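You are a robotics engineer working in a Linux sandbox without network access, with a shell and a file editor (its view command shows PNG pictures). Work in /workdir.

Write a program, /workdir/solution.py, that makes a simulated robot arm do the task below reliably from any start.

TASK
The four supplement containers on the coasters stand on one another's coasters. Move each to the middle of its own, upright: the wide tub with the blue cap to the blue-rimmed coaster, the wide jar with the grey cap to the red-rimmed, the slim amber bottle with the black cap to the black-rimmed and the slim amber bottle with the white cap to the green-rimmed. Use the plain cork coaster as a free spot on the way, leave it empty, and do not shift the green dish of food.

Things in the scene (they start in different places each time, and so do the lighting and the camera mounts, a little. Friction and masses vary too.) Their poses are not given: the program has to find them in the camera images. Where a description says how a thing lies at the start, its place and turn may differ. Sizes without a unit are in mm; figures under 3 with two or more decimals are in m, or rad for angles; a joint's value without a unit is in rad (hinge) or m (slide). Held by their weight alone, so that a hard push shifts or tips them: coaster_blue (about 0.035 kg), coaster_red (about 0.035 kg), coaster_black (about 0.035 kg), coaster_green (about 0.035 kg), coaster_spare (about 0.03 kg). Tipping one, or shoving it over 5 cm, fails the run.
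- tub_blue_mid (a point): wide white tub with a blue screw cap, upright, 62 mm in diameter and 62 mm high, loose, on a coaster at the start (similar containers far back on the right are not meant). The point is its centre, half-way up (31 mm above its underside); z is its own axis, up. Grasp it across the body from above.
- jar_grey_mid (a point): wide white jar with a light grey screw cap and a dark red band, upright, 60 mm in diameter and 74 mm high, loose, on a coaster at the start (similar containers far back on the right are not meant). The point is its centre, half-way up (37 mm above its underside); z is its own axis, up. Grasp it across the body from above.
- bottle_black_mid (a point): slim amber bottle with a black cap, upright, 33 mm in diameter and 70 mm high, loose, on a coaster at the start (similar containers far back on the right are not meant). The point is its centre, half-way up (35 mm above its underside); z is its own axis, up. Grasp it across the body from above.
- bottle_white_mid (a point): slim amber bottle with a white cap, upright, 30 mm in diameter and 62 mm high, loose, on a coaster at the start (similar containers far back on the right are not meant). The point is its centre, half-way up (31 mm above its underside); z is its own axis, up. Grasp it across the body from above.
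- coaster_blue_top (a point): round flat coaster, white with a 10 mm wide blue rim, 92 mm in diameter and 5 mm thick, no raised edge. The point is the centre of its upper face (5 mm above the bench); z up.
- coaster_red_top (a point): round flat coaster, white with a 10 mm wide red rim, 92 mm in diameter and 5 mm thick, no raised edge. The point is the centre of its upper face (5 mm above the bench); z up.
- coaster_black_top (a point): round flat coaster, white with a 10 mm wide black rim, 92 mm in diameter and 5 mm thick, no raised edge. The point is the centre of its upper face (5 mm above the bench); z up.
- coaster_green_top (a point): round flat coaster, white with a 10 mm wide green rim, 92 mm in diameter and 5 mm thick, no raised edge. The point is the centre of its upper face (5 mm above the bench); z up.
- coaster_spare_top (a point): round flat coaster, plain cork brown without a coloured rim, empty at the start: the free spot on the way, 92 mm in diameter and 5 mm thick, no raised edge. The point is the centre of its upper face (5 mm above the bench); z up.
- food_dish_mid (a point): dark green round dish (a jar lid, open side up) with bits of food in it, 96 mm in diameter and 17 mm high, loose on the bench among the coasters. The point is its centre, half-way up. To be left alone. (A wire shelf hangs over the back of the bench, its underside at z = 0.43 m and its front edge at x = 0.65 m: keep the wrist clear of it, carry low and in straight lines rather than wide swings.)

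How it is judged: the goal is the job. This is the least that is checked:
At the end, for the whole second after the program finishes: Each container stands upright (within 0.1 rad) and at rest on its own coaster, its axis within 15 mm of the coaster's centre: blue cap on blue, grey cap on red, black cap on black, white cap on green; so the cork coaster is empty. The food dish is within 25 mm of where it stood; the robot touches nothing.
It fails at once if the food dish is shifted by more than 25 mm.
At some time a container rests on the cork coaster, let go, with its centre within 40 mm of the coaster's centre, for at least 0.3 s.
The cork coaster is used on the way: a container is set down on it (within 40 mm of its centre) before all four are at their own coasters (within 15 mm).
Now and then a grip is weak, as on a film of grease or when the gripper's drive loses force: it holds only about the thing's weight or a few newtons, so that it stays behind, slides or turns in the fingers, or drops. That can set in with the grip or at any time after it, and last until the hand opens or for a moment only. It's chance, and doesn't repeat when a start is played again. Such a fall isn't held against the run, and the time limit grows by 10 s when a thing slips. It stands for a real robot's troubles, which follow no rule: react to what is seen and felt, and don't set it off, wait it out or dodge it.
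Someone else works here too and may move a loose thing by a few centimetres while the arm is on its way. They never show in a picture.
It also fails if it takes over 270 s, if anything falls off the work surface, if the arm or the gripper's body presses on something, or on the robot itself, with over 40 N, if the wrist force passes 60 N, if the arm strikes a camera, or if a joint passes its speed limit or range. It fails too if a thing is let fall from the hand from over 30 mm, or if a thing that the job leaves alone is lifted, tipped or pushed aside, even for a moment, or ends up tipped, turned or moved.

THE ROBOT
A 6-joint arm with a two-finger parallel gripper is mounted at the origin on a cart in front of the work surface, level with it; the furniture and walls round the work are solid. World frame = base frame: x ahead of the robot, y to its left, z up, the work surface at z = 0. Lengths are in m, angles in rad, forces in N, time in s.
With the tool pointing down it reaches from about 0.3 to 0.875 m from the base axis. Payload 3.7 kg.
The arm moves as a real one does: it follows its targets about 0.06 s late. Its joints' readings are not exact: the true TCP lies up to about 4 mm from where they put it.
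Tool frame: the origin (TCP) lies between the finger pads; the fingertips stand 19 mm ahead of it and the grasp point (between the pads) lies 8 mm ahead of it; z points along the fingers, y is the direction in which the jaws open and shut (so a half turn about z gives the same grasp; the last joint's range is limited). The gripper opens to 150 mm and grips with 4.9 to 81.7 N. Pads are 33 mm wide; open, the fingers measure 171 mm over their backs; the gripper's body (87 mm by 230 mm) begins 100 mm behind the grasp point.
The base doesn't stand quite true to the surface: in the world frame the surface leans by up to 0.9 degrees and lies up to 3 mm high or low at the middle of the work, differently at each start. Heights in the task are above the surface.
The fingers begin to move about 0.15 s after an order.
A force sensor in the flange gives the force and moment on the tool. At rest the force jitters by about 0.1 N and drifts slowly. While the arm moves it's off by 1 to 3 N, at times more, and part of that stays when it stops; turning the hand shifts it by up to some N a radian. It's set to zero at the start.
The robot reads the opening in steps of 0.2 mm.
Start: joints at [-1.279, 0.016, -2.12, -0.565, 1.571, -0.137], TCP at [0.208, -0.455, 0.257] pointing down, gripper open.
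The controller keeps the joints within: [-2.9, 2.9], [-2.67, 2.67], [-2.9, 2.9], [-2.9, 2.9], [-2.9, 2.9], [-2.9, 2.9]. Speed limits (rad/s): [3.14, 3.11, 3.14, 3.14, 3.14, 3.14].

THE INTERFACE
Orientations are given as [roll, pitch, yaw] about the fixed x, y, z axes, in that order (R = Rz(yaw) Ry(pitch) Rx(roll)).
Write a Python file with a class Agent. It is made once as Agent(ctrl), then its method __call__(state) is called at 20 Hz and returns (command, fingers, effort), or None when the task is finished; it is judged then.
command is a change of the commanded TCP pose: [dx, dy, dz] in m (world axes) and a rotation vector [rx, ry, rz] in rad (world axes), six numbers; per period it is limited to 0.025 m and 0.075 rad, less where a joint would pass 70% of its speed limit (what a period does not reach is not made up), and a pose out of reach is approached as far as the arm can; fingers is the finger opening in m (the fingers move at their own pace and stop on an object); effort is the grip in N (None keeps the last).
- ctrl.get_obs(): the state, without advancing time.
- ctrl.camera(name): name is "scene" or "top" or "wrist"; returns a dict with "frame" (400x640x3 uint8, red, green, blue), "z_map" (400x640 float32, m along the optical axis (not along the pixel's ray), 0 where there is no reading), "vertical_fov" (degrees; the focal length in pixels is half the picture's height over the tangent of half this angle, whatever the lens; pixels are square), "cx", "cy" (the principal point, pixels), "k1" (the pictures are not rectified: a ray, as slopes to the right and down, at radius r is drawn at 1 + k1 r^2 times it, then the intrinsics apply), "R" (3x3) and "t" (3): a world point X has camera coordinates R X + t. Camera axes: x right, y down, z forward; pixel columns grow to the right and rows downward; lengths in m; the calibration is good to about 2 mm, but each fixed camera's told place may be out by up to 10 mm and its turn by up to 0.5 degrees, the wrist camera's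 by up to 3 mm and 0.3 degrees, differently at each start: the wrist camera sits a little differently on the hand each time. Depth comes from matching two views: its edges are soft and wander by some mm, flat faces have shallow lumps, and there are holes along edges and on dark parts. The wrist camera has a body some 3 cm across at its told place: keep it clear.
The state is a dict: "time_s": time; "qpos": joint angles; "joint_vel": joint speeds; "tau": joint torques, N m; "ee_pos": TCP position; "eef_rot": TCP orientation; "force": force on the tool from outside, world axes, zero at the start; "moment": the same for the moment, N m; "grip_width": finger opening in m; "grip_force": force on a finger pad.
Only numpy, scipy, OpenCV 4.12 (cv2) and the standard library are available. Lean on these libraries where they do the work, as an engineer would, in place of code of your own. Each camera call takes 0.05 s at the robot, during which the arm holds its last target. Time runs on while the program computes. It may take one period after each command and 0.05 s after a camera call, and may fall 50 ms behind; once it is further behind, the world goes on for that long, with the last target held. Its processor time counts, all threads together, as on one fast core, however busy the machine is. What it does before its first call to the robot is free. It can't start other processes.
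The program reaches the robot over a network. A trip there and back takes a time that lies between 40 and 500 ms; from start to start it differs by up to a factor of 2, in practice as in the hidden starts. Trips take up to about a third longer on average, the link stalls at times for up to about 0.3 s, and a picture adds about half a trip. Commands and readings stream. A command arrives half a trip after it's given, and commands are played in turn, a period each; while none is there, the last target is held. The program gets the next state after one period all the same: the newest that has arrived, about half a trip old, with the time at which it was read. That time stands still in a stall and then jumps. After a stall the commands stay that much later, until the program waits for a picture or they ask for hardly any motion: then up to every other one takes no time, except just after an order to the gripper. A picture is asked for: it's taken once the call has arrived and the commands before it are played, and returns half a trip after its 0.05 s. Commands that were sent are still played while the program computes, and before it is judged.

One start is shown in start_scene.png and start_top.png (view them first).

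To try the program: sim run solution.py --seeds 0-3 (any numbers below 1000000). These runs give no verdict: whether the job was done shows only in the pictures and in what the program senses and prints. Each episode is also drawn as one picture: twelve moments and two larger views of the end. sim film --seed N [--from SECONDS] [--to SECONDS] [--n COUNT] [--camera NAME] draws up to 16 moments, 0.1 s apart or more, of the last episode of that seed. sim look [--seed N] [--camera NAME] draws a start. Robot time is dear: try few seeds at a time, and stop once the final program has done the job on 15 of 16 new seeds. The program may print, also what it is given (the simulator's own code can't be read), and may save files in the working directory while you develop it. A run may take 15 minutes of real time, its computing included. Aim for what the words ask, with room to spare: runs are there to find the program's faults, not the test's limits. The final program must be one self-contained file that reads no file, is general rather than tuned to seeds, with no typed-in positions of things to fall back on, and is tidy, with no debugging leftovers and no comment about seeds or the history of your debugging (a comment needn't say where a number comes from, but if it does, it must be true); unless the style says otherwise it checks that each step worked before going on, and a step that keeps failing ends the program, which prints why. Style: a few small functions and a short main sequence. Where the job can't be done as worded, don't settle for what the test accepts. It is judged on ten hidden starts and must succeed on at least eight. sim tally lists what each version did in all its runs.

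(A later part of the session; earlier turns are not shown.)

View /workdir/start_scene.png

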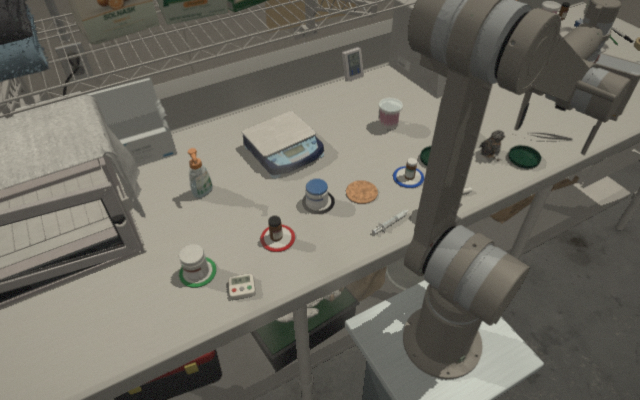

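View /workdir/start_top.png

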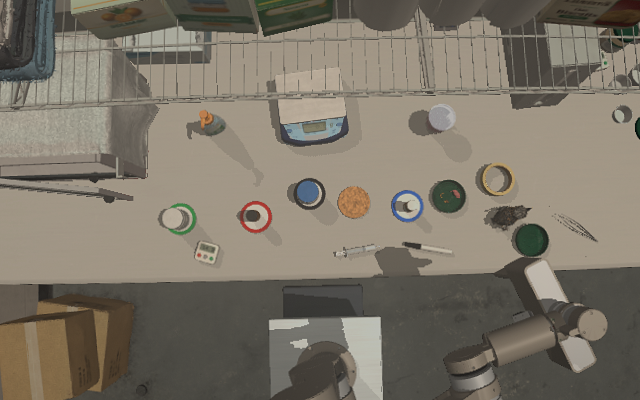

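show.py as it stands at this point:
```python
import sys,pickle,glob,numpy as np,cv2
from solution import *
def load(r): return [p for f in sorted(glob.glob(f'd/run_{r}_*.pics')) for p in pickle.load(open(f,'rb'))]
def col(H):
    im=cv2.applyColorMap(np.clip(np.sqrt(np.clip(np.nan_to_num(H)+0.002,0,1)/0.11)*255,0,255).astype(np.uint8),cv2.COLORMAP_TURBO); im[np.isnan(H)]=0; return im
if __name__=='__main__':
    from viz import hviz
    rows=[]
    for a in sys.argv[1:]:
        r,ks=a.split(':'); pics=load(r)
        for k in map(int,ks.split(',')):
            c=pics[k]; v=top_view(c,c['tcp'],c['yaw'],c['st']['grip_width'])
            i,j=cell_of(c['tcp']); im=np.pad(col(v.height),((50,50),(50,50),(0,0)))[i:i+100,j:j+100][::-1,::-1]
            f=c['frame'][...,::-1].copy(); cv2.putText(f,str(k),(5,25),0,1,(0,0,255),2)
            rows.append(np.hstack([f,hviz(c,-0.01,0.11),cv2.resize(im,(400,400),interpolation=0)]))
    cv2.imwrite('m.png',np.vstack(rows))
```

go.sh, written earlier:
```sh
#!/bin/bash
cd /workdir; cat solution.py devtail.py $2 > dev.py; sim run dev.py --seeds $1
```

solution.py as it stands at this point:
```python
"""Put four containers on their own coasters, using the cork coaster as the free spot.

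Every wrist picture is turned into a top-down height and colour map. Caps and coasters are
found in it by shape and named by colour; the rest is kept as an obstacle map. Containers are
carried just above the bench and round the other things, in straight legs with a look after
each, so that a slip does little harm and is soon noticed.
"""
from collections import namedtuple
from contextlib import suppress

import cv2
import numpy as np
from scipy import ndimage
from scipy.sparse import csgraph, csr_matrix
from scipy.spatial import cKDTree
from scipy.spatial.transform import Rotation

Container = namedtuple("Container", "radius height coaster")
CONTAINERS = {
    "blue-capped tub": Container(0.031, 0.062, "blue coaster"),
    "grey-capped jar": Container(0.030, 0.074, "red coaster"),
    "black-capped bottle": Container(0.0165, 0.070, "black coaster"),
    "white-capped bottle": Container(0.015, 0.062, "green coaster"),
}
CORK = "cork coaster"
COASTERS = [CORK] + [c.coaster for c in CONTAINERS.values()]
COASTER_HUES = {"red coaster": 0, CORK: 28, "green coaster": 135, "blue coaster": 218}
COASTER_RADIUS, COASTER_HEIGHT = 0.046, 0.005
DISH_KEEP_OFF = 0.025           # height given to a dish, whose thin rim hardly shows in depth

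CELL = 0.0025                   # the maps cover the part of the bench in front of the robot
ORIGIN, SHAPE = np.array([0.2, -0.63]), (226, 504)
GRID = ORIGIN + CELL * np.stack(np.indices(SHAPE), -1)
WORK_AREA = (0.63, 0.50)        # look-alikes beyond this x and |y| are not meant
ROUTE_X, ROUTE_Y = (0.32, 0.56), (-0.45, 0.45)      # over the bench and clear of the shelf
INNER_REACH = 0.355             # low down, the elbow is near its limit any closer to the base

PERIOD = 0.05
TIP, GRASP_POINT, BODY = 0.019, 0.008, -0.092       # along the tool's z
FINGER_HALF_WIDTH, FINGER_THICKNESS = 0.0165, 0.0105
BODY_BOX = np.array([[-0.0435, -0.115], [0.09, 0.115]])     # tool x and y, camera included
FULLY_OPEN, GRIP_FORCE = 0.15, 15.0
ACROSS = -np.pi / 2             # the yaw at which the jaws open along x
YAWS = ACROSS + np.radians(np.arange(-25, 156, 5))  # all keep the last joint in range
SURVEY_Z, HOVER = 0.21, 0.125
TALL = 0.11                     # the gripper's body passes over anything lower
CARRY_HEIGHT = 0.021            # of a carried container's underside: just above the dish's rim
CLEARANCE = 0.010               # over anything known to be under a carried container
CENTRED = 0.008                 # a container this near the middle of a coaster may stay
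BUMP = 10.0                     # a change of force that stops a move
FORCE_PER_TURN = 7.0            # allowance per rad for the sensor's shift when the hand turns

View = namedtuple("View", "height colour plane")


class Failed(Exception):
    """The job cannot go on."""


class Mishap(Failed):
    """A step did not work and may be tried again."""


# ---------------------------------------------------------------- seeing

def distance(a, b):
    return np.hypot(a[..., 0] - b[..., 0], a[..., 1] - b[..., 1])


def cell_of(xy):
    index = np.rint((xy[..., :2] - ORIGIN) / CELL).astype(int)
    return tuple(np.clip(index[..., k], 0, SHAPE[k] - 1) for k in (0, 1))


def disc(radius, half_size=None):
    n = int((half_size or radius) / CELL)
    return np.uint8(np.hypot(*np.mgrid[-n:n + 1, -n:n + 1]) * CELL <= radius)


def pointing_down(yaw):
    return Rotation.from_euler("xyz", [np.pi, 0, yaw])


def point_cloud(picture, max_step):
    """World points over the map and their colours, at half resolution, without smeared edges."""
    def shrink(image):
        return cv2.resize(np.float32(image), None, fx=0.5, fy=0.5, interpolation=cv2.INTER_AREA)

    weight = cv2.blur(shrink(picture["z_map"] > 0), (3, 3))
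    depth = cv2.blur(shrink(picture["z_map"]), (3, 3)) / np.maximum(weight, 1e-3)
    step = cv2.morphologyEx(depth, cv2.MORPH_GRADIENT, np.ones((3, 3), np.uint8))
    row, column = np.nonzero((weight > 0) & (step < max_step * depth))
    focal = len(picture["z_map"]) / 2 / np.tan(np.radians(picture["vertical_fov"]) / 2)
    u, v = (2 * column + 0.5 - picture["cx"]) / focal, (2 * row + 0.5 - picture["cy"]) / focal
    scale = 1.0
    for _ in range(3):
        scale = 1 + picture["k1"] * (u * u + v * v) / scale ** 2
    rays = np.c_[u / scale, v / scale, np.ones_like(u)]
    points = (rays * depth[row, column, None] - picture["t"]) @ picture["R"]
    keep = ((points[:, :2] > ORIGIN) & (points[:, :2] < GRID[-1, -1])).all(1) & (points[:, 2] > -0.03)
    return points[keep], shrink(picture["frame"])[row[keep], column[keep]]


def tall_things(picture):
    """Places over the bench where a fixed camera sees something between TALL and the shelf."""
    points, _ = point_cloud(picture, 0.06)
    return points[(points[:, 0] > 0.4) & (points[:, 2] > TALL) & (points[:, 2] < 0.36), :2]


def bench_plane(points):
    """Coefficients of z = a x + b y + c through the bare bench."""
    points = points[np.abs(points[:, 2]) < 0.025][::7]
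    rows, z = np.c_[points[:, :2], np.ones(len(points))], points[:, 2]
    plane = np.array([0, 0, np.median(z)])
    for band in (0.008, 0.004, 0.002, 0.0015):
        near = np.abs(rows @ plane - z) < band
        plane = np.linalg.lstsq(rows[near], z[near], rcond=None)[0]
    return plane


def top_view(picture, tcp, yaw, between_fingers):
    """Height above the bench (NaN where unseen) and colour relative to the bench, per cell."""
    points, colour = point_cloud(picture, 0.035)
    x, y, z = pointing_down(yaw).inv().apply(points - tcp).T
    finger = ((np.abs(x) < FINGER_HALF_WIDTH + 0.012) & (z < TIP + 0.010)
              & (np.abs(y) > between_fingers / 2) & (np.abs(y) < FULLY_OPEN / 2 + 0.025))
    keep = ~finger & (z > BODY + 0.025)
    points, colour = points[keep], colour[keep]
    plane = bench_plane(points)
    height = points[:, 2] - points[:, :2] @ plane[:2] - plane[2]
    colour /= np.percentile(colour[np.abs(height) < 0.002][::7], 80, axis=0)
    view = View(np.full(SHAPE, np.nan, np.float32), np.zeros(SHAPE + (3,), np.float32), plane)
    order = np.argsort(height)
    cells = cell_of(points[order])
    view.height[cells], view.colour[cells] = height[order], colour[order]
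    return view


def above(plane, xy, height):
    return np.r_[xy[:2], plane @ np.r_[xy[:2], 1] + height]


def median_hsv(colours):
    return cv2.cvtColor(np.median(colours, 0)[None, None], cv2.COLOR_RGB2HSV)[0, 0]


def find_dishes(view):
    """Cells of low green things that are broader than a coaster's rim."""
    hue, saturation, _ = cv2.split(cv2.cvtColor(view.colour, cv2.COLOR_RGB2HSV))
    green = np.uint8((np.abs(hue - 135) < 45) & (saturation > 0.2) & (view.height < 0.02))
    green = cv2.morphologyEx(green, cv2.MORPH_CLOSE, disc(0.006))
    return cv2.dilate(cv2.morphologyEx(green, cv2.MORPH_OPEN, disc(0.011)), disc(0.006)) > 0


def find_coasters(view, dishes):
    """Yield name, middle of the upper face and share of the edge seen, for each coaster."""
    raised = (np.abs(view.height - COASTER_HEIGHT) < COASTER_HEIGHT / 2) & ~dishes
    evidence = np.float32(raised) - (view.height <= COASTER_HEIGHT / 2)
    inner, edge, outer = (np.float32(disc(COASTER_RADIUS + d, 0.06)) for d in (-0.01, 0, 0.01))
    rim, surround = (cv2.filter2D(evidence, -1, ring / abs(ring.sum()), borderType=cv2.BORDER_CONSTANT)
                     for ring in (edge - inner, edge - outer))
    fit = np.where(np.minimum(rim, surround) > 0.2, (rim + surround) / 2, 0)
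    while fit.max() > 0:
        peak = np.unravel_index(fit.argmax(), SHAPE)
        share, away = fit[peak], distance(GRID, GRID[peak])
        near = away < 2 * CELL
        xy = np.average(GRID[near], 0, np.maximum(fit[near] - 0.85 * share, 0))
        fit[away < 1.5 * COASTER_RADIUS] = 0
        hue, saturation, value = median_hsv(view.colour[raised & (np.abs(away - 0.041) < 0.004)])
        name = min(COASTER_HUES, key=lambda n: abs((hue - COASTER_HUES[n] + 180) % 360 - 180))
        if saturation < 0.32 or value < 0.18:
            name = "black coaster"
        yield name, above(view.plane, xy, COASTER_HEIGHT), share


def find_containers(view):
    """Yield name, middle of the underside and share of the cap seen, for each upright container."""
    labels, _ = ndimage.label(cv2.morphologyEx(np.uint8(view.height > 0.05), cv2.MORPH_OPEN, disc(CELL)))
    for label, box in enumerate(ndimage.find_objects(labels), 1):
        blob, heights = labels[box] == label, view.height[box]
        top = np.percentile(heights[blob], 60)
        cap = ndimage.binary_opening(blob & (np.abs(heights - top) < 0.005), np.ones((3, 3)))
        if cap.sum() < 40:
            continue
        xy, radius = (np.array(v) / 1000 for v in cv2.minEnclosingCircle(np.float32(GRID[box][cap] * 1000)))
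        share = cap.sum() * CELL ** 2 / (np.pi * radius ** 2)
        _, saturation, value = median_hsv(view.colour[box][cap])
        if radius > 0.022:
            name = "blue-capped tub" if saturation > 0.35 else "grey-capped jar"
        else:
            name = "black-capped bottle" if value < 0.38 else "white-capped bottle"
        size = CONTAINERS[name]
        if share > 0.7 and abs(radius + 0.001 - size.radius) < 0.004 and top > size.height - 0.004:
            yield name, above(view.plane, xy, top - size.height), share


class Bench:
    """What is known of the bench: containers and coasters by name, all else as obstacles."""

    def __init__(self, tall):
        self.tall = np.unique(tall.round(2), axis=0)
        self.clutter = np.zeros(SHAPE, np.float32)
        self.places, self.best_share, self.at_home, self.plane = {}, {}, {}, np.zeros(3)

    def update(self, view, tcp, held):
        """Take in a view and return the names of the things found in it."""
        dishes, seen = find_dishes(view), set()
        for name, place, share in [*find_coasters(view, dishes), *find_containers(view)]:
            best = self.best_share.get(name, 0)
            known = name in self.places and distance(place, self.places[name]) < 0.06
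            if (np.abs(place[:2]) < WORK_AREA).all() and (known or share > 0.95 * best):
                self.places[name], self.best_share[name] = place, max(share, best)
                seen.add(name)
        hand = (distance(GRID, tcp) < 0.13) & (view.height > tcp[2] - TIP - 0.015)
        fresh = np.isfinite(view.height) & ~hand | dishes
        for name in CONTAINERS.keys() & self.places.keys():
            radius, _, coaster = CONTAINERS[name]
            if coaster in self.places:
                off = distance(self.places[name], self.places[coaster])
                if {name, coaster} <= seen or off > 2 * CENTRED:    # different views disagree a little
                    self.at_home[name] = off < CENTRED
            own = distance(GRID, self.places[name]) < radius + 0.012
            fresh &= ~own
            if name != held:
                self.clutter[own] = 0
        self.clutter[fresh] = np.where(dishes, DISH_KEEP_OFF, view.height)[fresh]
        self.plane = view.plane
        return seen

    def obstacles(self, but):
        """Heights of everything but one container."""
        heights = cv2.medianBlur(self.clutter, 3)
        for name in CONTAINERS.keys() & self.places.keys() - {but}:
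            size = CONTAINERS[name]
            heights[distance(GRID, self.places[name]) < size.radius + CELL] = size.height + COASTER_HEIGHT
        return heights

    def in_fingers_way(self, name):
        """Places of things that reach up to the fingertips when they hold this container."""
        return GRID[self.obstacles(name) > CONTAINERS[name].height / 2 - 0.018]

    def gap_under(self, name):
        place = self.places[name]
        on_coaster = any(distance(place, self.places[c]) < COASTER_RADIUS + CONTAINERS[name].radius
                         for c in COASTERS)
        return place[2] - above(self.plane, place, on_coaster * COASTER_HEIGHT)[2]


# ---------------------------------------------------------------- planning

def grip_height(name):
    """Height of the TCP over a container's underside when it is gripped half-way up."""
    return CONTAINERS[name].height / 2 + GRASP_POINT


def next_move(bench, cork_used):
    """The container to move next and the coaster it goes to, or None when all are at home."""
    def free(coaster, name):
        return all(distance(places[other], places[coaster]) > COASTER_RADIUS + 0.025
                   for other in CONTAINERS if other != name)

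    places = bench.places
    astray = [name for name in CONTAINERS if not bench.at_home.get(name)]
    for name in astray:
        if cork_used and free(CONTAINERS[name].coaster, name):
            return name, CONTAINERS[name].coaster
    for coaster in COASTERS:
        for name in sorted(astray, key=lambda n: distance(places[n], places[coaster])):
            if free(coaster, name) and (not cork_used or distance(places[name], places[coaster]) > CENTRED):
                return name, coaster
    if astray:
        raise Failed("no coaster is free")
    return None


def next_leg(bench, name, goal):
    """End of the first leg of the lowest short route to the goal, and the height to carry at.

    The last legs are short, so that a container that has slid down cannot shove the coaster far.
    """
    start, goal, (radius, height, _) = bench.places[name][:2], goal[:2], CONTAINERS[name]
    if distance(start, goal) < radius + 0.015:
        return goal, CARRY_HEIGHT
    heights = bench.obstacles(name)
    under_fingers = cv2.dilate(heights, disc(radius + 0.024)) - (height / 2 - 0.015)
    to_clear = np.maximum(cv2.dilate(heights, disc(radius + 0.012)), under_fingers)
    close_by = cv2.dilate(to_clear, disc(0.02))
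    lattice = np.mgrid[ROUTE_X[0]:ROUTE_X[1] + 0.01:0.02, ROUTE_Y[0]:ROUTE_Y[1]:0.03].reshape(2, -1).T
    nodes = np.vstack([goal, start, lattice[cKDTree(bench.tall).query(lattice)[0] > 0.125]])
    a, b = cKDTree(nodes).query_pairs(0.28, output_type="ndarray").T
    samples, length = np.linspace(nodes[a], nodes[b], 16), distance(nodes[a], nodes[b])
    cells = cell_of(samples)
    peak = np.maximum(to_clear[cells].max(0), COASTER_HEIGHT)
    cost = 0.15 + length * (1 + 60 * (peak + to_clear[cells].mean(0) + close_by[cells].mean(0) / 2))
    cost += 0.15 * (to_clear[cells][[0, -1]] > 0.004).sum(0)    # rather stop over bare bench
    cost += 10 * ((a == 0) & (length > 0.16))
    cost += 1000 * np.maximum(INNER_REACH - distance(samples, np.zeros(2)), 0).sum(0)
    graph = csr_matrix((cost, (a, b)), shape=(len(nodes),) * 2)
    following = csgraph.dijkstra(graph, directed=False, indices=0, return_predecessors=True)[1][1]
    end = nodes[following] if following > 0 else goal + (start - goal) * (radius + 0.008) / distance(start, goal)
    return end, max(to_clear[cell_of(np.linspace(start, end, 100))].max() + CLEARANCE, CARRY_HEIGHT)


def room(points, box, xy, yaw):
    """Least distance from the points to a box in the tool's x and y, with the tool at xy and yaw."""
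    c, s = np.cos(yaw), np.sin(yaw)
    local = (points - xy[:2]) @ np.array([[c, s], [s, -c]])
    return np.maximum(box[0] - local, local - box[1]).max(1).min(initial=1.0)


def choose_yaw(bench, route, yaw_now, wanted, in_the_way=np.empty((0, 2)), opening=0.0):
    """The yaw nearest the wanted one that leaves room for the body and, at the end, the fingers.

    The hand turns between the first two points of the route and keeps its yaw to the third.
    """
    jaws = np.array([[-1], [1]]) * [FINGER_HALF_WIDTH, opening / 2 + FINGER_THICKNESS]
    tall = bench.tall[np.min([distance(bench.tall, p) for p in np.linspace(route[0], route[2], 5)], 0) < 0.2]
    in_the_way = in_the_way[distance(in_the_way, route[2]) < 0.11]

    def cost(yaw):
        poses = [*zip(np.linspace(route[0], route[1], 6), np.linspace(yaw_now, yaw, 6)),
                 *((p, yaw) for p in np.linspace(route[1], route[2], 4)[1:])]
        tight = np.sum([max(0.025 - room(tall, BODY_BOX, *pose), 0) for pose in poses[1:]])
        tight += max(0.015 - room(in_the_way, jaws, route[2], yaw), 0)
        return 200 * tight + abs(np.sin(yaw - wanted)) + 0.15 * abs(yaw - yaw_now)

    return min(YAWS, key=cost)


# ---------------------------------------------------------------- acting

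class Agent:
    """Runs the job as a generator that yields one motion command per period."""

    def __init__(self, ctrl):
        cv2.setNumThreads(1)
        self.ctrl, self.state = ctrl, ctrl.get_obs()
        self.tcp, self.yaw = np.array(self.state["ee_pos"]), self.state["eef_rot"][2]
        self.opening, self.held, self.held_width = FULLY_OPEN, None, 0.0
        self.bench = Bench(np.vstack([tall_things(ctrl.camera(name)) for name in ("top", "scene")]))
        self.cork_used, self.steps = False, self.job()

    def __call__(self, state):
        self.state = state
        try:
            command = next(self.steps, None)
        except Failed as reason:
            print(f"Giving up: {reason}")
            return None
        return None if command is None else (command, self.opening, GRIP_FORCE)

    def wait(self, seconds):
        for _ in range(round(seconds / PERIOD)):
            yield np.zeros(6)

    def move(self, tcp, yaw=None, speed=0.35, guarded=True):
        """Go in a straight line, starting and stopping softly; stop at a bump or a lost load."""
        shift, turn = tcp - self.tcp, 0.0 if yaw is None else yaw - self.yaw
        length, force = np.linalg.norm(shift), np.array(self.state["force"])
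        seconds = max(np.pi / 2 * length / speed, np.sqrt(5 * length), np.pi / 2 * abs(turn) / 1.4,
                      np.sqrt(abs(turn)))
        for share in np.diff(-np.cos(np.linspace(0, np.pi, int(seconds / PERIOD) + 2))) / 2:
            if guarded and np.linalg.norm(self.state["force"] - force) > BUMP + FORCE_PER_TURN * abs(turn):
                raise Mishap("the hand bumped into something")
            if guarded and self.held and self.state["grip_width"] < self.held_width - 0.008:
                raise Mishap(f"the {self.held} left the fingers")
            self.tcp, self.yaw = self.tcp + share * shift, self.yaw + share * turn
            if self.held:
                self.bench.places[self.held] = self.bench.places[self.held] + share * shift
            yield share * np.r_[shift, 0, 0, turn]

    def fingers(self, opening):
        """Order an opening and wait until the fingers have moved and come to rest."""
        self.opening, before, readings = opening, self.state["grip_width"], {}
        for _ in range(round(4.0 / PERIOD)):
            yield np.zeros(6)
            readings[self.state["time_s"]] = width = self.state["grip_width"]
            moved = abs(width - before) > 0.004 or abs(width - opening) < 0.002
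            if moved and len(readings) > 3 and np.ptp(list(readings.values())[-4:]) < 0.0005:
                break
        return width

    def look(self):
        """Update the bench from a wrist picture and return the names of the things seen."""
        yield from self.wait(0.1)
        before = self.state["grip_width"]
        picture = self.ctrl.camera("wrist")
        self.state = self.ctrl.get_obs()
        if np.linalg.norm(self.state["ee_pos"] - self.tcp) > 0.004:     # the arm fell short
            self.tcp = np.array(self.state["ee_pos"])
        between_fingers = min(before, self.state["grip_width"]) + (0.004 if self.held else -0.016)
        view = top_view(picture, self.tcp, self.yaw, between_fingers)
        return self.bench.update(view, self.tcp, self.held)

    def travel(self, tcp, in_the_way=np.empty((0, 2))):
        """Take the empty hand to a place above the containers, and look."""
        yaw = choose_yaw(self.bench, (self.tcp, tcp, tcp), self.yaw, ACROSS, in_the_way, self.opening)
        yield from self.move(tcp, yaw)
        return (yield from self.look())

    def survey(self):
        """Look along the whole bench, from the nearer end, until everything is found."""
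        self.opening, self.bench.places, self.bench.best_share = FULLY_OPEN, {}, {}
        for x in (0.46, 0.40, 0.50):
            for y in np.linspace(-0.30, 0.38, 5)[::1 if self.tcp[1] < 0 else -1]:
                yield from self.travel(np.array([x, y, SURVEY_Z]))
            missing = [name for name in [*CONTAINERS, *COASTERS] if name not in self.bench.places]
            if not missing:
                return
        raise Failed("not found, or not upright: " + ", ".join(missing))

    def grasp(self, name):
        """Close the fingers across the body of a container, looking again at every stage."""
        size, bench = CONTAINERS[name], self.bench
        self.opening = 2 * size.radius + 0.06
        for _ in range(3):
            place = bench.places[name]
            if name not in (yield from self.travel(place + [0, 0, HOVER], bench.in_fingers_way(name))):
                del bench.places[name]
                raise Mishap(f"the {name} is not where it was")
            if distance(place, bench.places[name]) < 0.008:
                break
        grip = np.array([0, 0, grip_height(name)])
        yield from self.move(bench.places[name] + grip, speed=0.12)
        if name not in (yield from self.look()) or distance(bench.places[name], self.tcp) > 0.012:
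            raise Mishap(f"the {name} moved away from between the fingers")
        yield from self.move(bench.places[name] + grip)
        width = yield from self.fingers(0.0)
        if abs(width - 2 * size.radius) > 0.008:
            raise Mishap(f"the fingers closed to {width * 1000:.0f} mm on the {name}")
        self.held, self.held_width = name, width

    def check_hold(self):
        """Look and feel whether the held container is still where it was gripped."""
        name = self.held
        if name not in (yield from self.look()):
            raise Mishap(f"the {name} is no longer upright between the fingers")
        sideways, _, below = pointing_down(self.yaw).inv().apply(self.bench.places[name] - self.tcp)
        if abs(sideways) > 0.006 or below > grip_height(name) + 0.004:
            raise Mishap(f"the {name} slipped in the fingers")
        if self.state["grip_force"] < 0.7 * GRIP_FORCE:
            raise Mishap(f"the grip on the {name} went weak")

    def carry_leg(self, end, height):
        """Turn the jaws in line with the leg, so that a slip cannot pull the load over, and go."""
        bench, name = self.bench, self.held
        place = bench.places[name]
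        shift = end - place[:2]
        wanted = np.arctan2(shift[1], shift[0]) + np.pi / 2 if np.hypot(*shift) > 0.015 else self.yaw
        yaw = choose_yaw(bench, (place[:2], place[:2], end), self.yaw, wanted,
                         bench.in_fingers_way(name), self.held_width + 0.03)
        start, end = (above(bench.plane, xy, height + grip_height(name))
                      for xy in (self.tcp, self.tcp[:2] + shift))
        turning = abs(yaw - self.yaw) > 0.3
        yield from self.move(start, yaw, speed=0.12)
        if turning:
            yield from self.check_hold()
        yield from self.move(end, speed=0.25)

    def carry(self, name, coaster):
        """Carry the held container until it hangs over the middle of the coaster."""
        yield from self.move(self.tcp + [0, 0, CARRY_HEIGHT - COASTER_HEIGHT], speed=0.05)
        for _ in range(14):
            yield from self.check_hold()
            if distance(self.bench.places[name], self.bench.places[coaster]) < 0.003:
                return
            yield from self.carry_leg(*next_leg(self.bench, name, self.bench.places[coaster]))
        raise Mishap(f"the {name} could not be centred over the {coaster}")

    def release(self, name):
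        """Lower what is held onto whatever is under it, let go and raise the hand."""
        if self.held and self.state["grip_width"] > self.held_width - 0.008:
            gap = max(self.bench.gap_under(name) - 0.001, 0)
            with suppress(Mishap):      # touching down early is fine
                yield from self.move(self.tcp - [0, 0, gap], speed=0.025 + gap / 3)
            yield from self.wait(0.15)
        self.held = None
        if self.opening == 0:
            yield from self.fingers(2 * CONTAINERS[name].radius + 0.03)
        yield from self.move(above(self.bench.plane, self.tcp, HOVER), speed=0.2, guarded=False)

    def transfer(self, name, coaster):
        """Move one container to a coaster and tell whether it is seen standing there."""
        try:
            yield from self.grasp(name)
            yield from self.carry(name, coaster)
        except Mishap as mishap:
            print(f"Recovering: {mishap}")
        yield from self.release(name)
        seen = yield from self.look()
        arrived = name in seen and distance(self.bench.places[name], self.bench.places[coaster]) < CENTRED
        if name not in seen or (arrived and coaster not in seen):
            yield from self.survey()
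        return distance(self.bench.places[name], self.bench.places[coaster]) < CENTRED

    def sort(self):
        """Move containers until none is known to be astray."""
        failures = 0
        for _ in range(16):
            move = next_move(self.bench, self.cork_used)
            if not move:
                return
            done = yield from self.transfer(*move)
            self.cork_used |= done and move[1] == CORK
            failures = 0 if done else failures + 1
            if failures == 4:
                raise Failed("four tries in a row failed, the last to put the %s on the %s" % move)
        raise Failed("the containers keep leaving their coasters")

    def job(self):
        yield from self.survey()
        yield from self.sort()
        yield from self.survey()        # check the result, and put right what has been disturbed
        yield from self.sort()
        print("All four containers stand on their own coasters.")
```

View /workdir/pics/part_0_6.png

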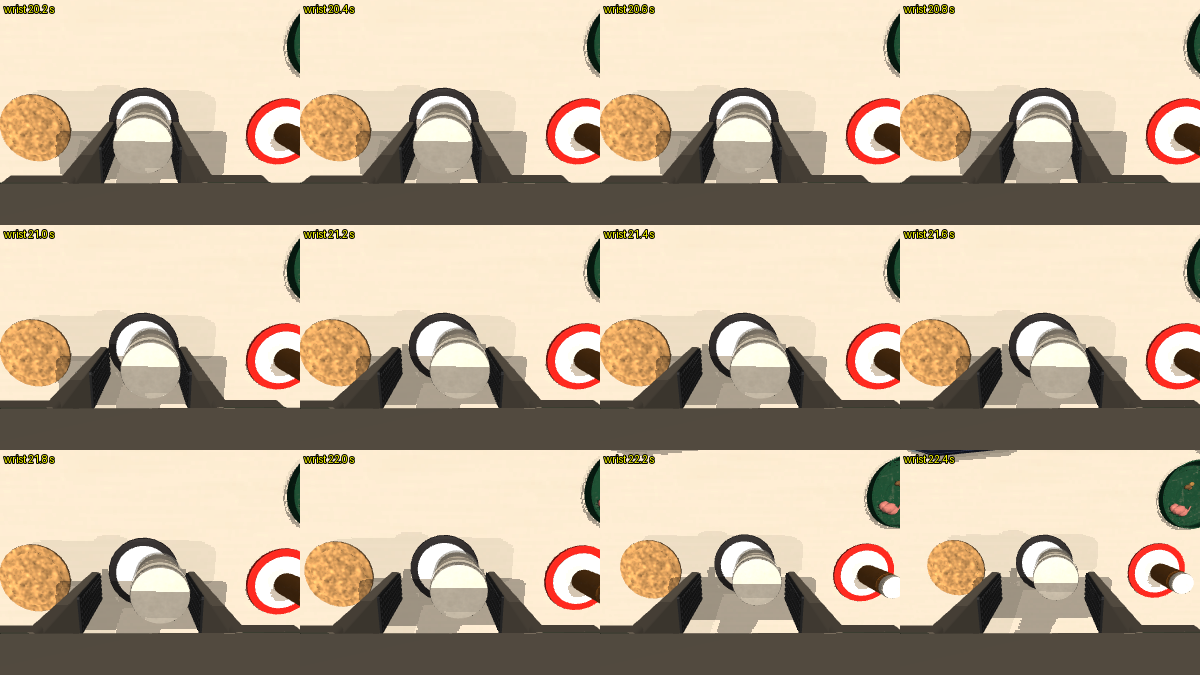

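```bash
cd /workdir; python3 - <<'E'
s=open('solution.py').read()
def rep(a,b):
    global s
    assert s.count(a)==1,a
    s=s.replace(a,b)
rep("def distance(a, b):\n",'def distance(a, b):\n    """Horizontal distance."""\n')
rep("def above(plane, xy, height):\n",'def above(plane, xy, height):\n    """The world point at a height over the bench."""\n')
rep("def disc(radius, half_size=None):\n",'def disc(radius, half_size=None):\n    """A round kernel in map cells."""\n')
rep("    def gap_under(self, name):\n",'    def gap_under(self, name):\n        """How far a container hangs over the bench or the coaster beneath it."""\n')
rep("SURVEY_Z, HOVER = 0.21, 0.125\n","SWEEP_XS, SWEEP_YS, SWEEP_Z = (0.46, 0.40, 0.50), np.linspace(-0.30, 0.38, 5), 0.21\nHOVER = 0.125                   # at this height the fingertips clear every container\n")
rep("for x in (0.46, 0.40, 0.50):","for x in SWEEP_XS:")
rep("for y in np.linspace(-0.30, 0.38, 5)[","for y in SWEEP_YS[")
rep("SURVEY_Z]","SWEEP_Z]")
rep("# all keep the last joint in range","# half a turn, within the last joint's range")
open('solution.py','w').write(s)
E
rm -f d/run_*; md5sum solution.py; sim run solution.py --seeds 1000-1007
```

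```text
63707cb15f10658ce7f2d888d19ee9f1  solution.py
seed 1000: ran (133.67 s, 2.09 s of it while the program computed)
  peaks (forces smoothed over 0.04 s; joint_speed as a share of its limit): {'wrist_N': 3.6, 'joint_speed': 0.62}
  printed:
    All four containers stand on their own coasters.
seed 1001: ran (120.31 s, 1.42 s of it while the program computed)
  peaks (forces smoothed over 0.04 s; joint_speed as a share of its limit): {'wrist_N': 5.15, 'joint_speed': 0.64}
  printed:
    All four containers stand on their own coasters.
seed 1002: ran (141.77 s, 1.94 s of it while the program computed)
  peaks (forces smoothed over 0.04 s; joint_speed as a share of its limit): {'wrist_N': 6.11, 'joint_speed': 0.54}
  printed:
    Recovering: the black-capped bottle slipped in the fingers
    All four containers stand on their own coasters.
seed 1003: ran (122.3 s, 1.48 s of it while the program computed)
  peaks (forces smoothed over 0.04 s; joint_speed as a share of its limit): {'wrist_N': 7.09, 'joint_speed': 0.48}
  printed:
    Recovering: the white-capped bottle is no longer upright between the fingers
    Recovering: the white-capped bottle is no longer upright between the fingers
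    Recovering: the white-capped bottle is no longer upright between the fingers
    Recovering: the white-capped bottle is no longer upright between the fingers
    Giving up: four tries in a row failed, the last to put the white-capped bottle on the green coaster
seed 1004: ran (120.8 s, 2.11 s of it while the program computed)
  peaks (forces smoothed over 0.04 s; joint_speed as a share of its limit): {'wrist_N': 4.84, 'joint_speed': 0.5}
  printed:
    All four containers stand on their own coasters.
seed 1005: ran (149.1 s, 2.38 s of it while the program computed)
  peaks (forces smoothed over 0.04 s; joint_speed as a share of its limit): {'wrist_N': 4.7, 'joint_speed': 0.49}
  printed:
    Recovering: the grey-capped jar slipped in the fingers
    Recovering: the white-capped bottle slipped in the fingers
    All four containers stand on their own coasters.
seed 1006: ran (130.91 s, 1.83 s of it while the program computed)
  peaks (forces smoothed over 0.04 s; joint_speed as a share of its limit): {'wrist_N': 3.46, 'joint_speed': 0.57}
  printed:
    All four containers stand on their own coasters.
seed 1007: ran (167.93 s, 3.18 s of it while the program computed)
  peaks (forces smoothed over 0.04 s; joint_speed as a share of its limit): {'wrist_N': 5.76, 'joint_speed': 0.59}
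  printed:
    Recovering: the grip on the white-capped bottle went weak
    All four containers stand on their own coasters.
seed 1000 drawn, picture: /workdir/pics/film_28_1000.png
seed 1001 drawn, picture: /workdir/pics/film_28_1001.png
seed 1002 drawn, picture: /workdir/pics/film_28_1002.png
seed 1003 drawn, picture: /workdir/pics/film_28_1003.png
seed 1004 drawn, picture: /workdir/pics/film_28_1004.png
seed 1005 drawn, picture: /workdir/pics/film_28_1005.png
seed 1006 drawn, picture: /workdir/pics/film_28_1006.png
seed 1007 drawn, picture: /workdir/pics/film_28_1007.png
8 run
```

```bash
cd /workdir; ./go.sh 1003; cat > why.py <<'E'
import solution as S, numpy as np, glob, sys, cv2
from show import load
last=[None]; m=S.median_hsv
def spy(c): last[0]=m(c); return last[0]
S.median_hsv=spy
mec=cv2.minEnclosingCircle
def spy2(p): r=mec(p); print('     mec',np.round(r[0]),round(r[1],1),len(p),round(len(p)*6.25/np.pi/r[1]**2,2)); return r
S.cv2.minEnclosingCircle=spy2
for k,c in enumerate(load(sys.argv[1])):
    if c['held']==sys.argv[2] :
        v=S.top_view(c,c['tcp'],c['yaw'],c['st']['grip_width']+0.004)
        print(k,c['tcp'].round(3),[n for n,p,s in S.find_containers(v)],last[0])
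E
r=$(ls d/run_*.pkl | sed 's/.*run_//;s/.pkl//'); python3 why.py $r "white-capped bottle"
```

```text
seed 1003: ran (107.12 s, 2.18 s of it while the program computed)
  peaks (forces smoothed over 0.04 s; joint_speed as a share of its limit): {'wrist_N': 6.23, 'joint_speed': 0.48}
  printed:
    d/run_21702920
    12-31 black-capped bottle -> cork coaster: True, 1.9 mm, looks 5-12
    31-57 blue-capped tub -> blue coaster: True, 2.5 mm, looks 13-23
    Recovering: the white-capped bottle is no longer upright between the fingers
    57-71 white-capped bottle -> green coaster: False, 552.4 mm, looks 24-28
    Recovering: the white-capped bottle is no longer upright between the fingers
    71-83 white-capped bottle -> green coaster: False, 553.6 mm, looks 29-33
    Recovering: the white-capped bottle is no longer upright between the fingers
    83-94 white-capped bottle -> green coaster: False, 553.7 mm, looks 34-37
    Recovering: the white-capped bottle is no longer upright between the fingers
    94-105 white-capped bottle -> green coaster: False, 553.8 mm, looks 38-42
    Giving up: four tries in a row failed, the last to put the white-capped bottle on the green coaster
    end {'blue-': 1.7, 'grey-': 688.8, 'black': 389.5, 'white': 553.8} looks 43
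seed 1003 drawn, picture: /workdir/pics/film_29_1003.png
1 run
     mec [440. 190.] 28.9 326 0.78
     mec [506. 300.] 14.0 95 0.96
26 [0.505 0.3   0.063] ['blue-capped tub', 'white-capped bottle'] [21.630392    0.03050032  0.38232163]
     mec [439. 188.] 29.2 423 0.99
     mec [505. 300.] 14.4 95 0.92
27 [0.505 0.3   0.063] ['blue-capped tub', 'black-capped bottle'] [6.4379425  0.02213049 0.37229437]
     mec [440. 190.] 29.3 328 0.76
     mec [505. 300.] 14.0 88 0.89
31 [0.505 0.3   0.063] ['blue-capped tub', 'white-capped bottle'] [18.020224    0.03184871  0.3828541 ]
     mec [439. 189.] 29.6 425 0.96
     mec [504. 301.] 14.3 95 0.93
32 [0.505 0.3   0.063] ['blue-capped tub', 'black-capped bottle'] [3.5864371e+02 2.3793621e-02 3.7229437e-01]
     mec [440. 190.] 28.9 320 0.76
     mec [506. 301.] 14.3 92 0.9
36 [0.506 0.301 0.063] ['blue-capped tub', 'black-capped bottle'] [16.346663    0.03113817  0.3795309 ]
     mec [440. 190.] 29.3 328 0.76
     mec [508. 300.] 14.1 94 0.94
40 [0.507 0.3   0.063] ['blue-capped tub', 'white-capped bottle'] [20.044874    0.03385212  0.38059703]
     mec [440. 188.] 29.2 417 0.98
     mec [507. 301.] 14.3 94 0.92
41 [0.507 0.3   0.063] ['blue-capped tub', 'black-capped bottle'] [7.628607   0.01945603 0.37053087]
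```

```bash
cd /workdir; python3 - <<'E'
s=open('solution.py').read()
def rep(a,b):
    global s
    assert s.count(a)==1,a
    s=s.replace(a,b)
rep('''def find_containers(view):
''','''def name_of_cap(radius, top, colours):
    """Which standing container has a cap of this radius, height over the bench and colour."""
    _, saturation, value = median_hsv(colours)
    if radius > 0.022:
        return "blue-capped tub" if saturation > 0.35 else "grey-capped jar"
    # A shaded white cap can be as dim as a lit black one. Then the height decides: the white
    # bottle, even on a coaster, is lower than the black one.
    black = top > 0.0685 if 0.2 < value < 0.7 else value <= 0.2
    return "black-capped bottle" if black else "white-capped bottle"


def find_containers(view, tcp, held):
''')
rep('''        _, saturation, value = median_hsv(view.colour[box][cap])
        if radius > 0.022:
            name = "blue-capped tub" if saturation > 0.35 else "grey-capped jar"
        else:
            name = "black-capped bottle" if value < 0.38 else "white-capped bottle"
''','''        name = held if held and distance(xy, tcp) < 0.025 else name_of_cap(radius, top, view.colour[box][cap])
''')
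rep("*find_containers(view)]","*find_containers(view, tcp, held)]")
rep("value < 0.18:","value < 0.12:")
open('solution.py','w').write(s)
E
cat > why.py <<'E'
import solution as S, numpy as np, glob, sys
from show import load
from collections import defaultdict
D=defaultdict(list); f=S.name_of_cap
def spy(r,t,c): n=f(r,t,c); D[n].append((t*1000,*S.median_hsv(c)[1:])); return n
S.name_of_cap=spy
np.set_printoptions(precision=2,suppress=True,linewidth=150)
for r in [g[6:-4] for g in glob.glob('d/run_*.pkl')]:
  for k,c in enumerate(load(r)):
    v=S.top_view(c,c['tcp'],c['yaw'],c['st']['grip_width']+(0.004 if c['held'] else -0.016))
    n0={n:len(d) for n,d in D.items()}
    names=[n for n,p,s in S.find_containers(v,c['tcp'],c['held'])]
    for n in D:
        if n not in names: del D[n][n0.get(n,0):]
    if c['held'] and c['held'] not in names: print('held missed',r,k)
for n,d in D.items(): print(n,len(d),np.min(d,0),np.max(d,0))
E
python3 why.py; ./go.sh 1003,21; python3 why.py
```

```text
blue-capped tub 22 [67.69  0.48  0.27] [67.85  0.59  0.95]
grey-capped jar 3 [79.92  0.    0.58] [82.44  0.09  1.09]
black-capped bottle 6 [75.63  0.04  0.12] [75.84  0.11  0.27]
white-capped bottle 17 [67.28  0.01  0.38] [67.78  0.07  1.18]
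seed 1003: ran (156.52 s, 2.95 s of it while the program computed)
  peaks (forces smoothed over 0.04 s; joint_speed as a share of its limit): {'wrist_N': 5.91, 'joint_speed': 0.47}
  printed:
    d/run_21954232
    12-31 black-capped bottle -> cork coaster: True, 0.6 mm, looks 5-12
    31-57 blue-capped tub -> blue coaster: True, 1.1 mm, looks 13-23
    57-85 white-capped bottle -> green coaster: True, 1.3 mm, looks 24-34
    85-121 grey-capped jar -> red coaster: True, 1.3 mm, looks 35-49
    121-145 black-capped bottle -> black coaster: True, 0.3 mm, looks 50-58
    All four containers stand on their own coasters.
    end {'blue-': 2.0, 'grey-': 2.7, 'black': 3.0, 'white': 1.4} looks 64
seed 21: ran (143.63 s, 2.74 s of it while the program computed)
  peaks (forces smoothed over 0.04 s; joint_speed as a share of its limit): {'wrist_N': 6.44, 'joint_speed': 0.64}
  printed:
    d/run_21954589
    10-29 blue-capped tub -> cork coaster: True, 2.4 mm, looks 5-13
    29-53 white-capped bottle -> green coaster: True, 1.5 mm, looks 14-24
    53-78 blue-capped tub -> blue coaster: True, 1.2 mm, looks 25-35
    78-95 black-capped bottle -> cork coaster: True, 3.0 mm, looks 36-43
    95-111 grey-capped jar -> red coaster: True, 1.9 mm, looks 44-50
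    111-134 black-capped bottle -> black coaster: True, 1.2 mm, looks 51-61
    All four containers stand on their own coasters.
    end {'blue-': 1.0, 'grey-': 2.3, 'black': 4.3, 'white': 1.9} looks 67
seed 21 drawn, picture: /workdir/pics/film_31_21.png
seed 1003 drawn, picture: /workdir/pics/film_31_1003.png
2 run
blue-capped tub 49 [67.3   0.47  0.27] [67.85  0.63  0.97]
grey-capped jar 37 [59.92  0.    0.35] [82.67  0.09  1.24]
black-capped bottle 31 [75.08  0.    0.1 ] [75.84  0.16  0.27]
white-capped bottle 34 [67.1   0.    0.36] [67.78  0.63  1.27]
```

```bash
cd /workdir; sed -i 's/top > 0.0685/top > 0.069/' solution.py; python3 - <<'E'
import solution as S, numpy as np, glob
from show import load
last=[0]; f=S.name_of_cap
def spy(r,t,c): last[0]=(r*1000,t*1000,*S.median_hsv(c)[1:]); return f(r,t,c)
S.name_of_cap=spy
for r in [g[6:-4] for g in glob.glob('d/run_*.pkl')]:
  for k,c in enumerate(load(r)):
    v=S.top_view(c,c['tcp'],c['yaw'],c['st']['grip_width']+(0.004 if c['held'] else -0.016))
    for n,p,s in S.find_containers(v,c['tcp'],c['held']):
        if 'bottle' in n and (s<0.86 or (n!=c['held'] and last[0][2]>0.3)): print(r,k,n,n==c['held'],p.round(3),round(s,2),np.round(last[0],2),round(S.distance(p,c['tcp']),3))
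E
```

```text
21954589 2 black-capped bottle False [0.486 0.132 0.008] 0.79 [1.353e+01 7.508e+01 3.000e-02 1.000e-01] 0.096
```

```bash
cd /workdir; rm -f d/run_*; md5sum solution.py; sim run solution.py --seeds 2000-2007 | tee f1.txt
```

```text
8f02107e9b17c1b0908a39a36b3a9f1b  solution.py
seed 2000: ran (69.75 s, 0.82 s of it while the program computed)
  peaks (forces smoothed over 0.04 s; joint_speed as a share of its limit): {'wrist_N': 3.4, 'joint_speed': 0.38}
  printed:
    Recovering: the blue-capped tub is not where it was
    Recovering: the blue-capped tub is not where it was
    Recovering: the blue-capped tub is not where it was
    Recovering: the blue-capped tub is not where it was
    Giving up: four tries in a row failed, the last to put the blue-capped tub on the cork coaster
seed 2001: ran (124.51 s, 2.45 s of it while the program computed)
  peaks (forces smoothed over 0.04 s; joint_speed as a share of its limit): {'wrist_N': 4.4, 'joint_speed': 0.58}
  printed:
    All four containers stand on their own coasters.
seed 2002: stopped at 88.65 s: the arm or the gripper's body pressed on something with over 40 N (gripper body/arm wrist3 on brooder_c9) (88.65 s, 1.68 s of it while the program computed)
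  peaks (forces smoothed over 0.04 s; joint_speed as a share of its limit): {'wrist_N': 37.59, 'joint_speed': 0.55}
seed 2003: ran (121.11 s, 1.97 s of it while the program computed)
  peaks (forces smoothed over 0.04 s; joint_speed as a share of its limit): {'wrist_N': 5.93, 'joint_speed': 0.64}
  printed:
    All four containers stand on their own coasters.
seed 2004: ran (164.41 s, 2.69 s of it while the program computed)
  peaks (forces smoothed over 0.04 s; joint_speed as a share of its limit): {'wrist_N': 7.17, 'joint_speed': 0.63}
  printed:
    All four containers stand on their own coasters.
seed 2005: ran (129.35 s, 2.39 s of it while the program computed)
  peaks (forces smoothed over 0.04 s; joint_speed as a share of its limit): {'wrist_N': 4.76, 'joint_speed': 0.59}
  printed:
    All four containers stand on their own coasters.
seed 2006: ran (136.77 s, 2.21 s of it while the program computed)
  peaks (forces smoothed over 0.04 s; joint_speed as a share of its limit): {'wrist_N': 3.39, 'joint_speed': 0.65}
  printed:
    All four containers stand on their own coasters.
seed 2007: ran (124.6 s, 1.57 s of it while the program computed)
  peaks (forces smoothed over 0.04 s; joint_speed as a share of its limit): {'wrist_N': 3.02, 'joint_speed': 0.61}
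  printed:
    All four containers stand on their own coasters.
seed 2000 drawn, picture: /workdir/pics/film_39_2000.png
seed 2001 drawn, picture: /workdir/pics/film_39_2001.png
seed 2002 drawn, picture: /workdir/pics/film_39_2002.png
seed 2003 drawn, picture: /workdir/pics/film_39_2003.png
seed 2004 drawn, picture: /workdir/pics/film_39_2004.png
seed 2005 drawn, picture: /workdir/pics/film_39_2005.png
seed 2006 drawn, picture: /workdir/pics/film_39_2006.png
seed 2007 drawn, picture: /workdir/pics/film_39_2007.png
8 run
```

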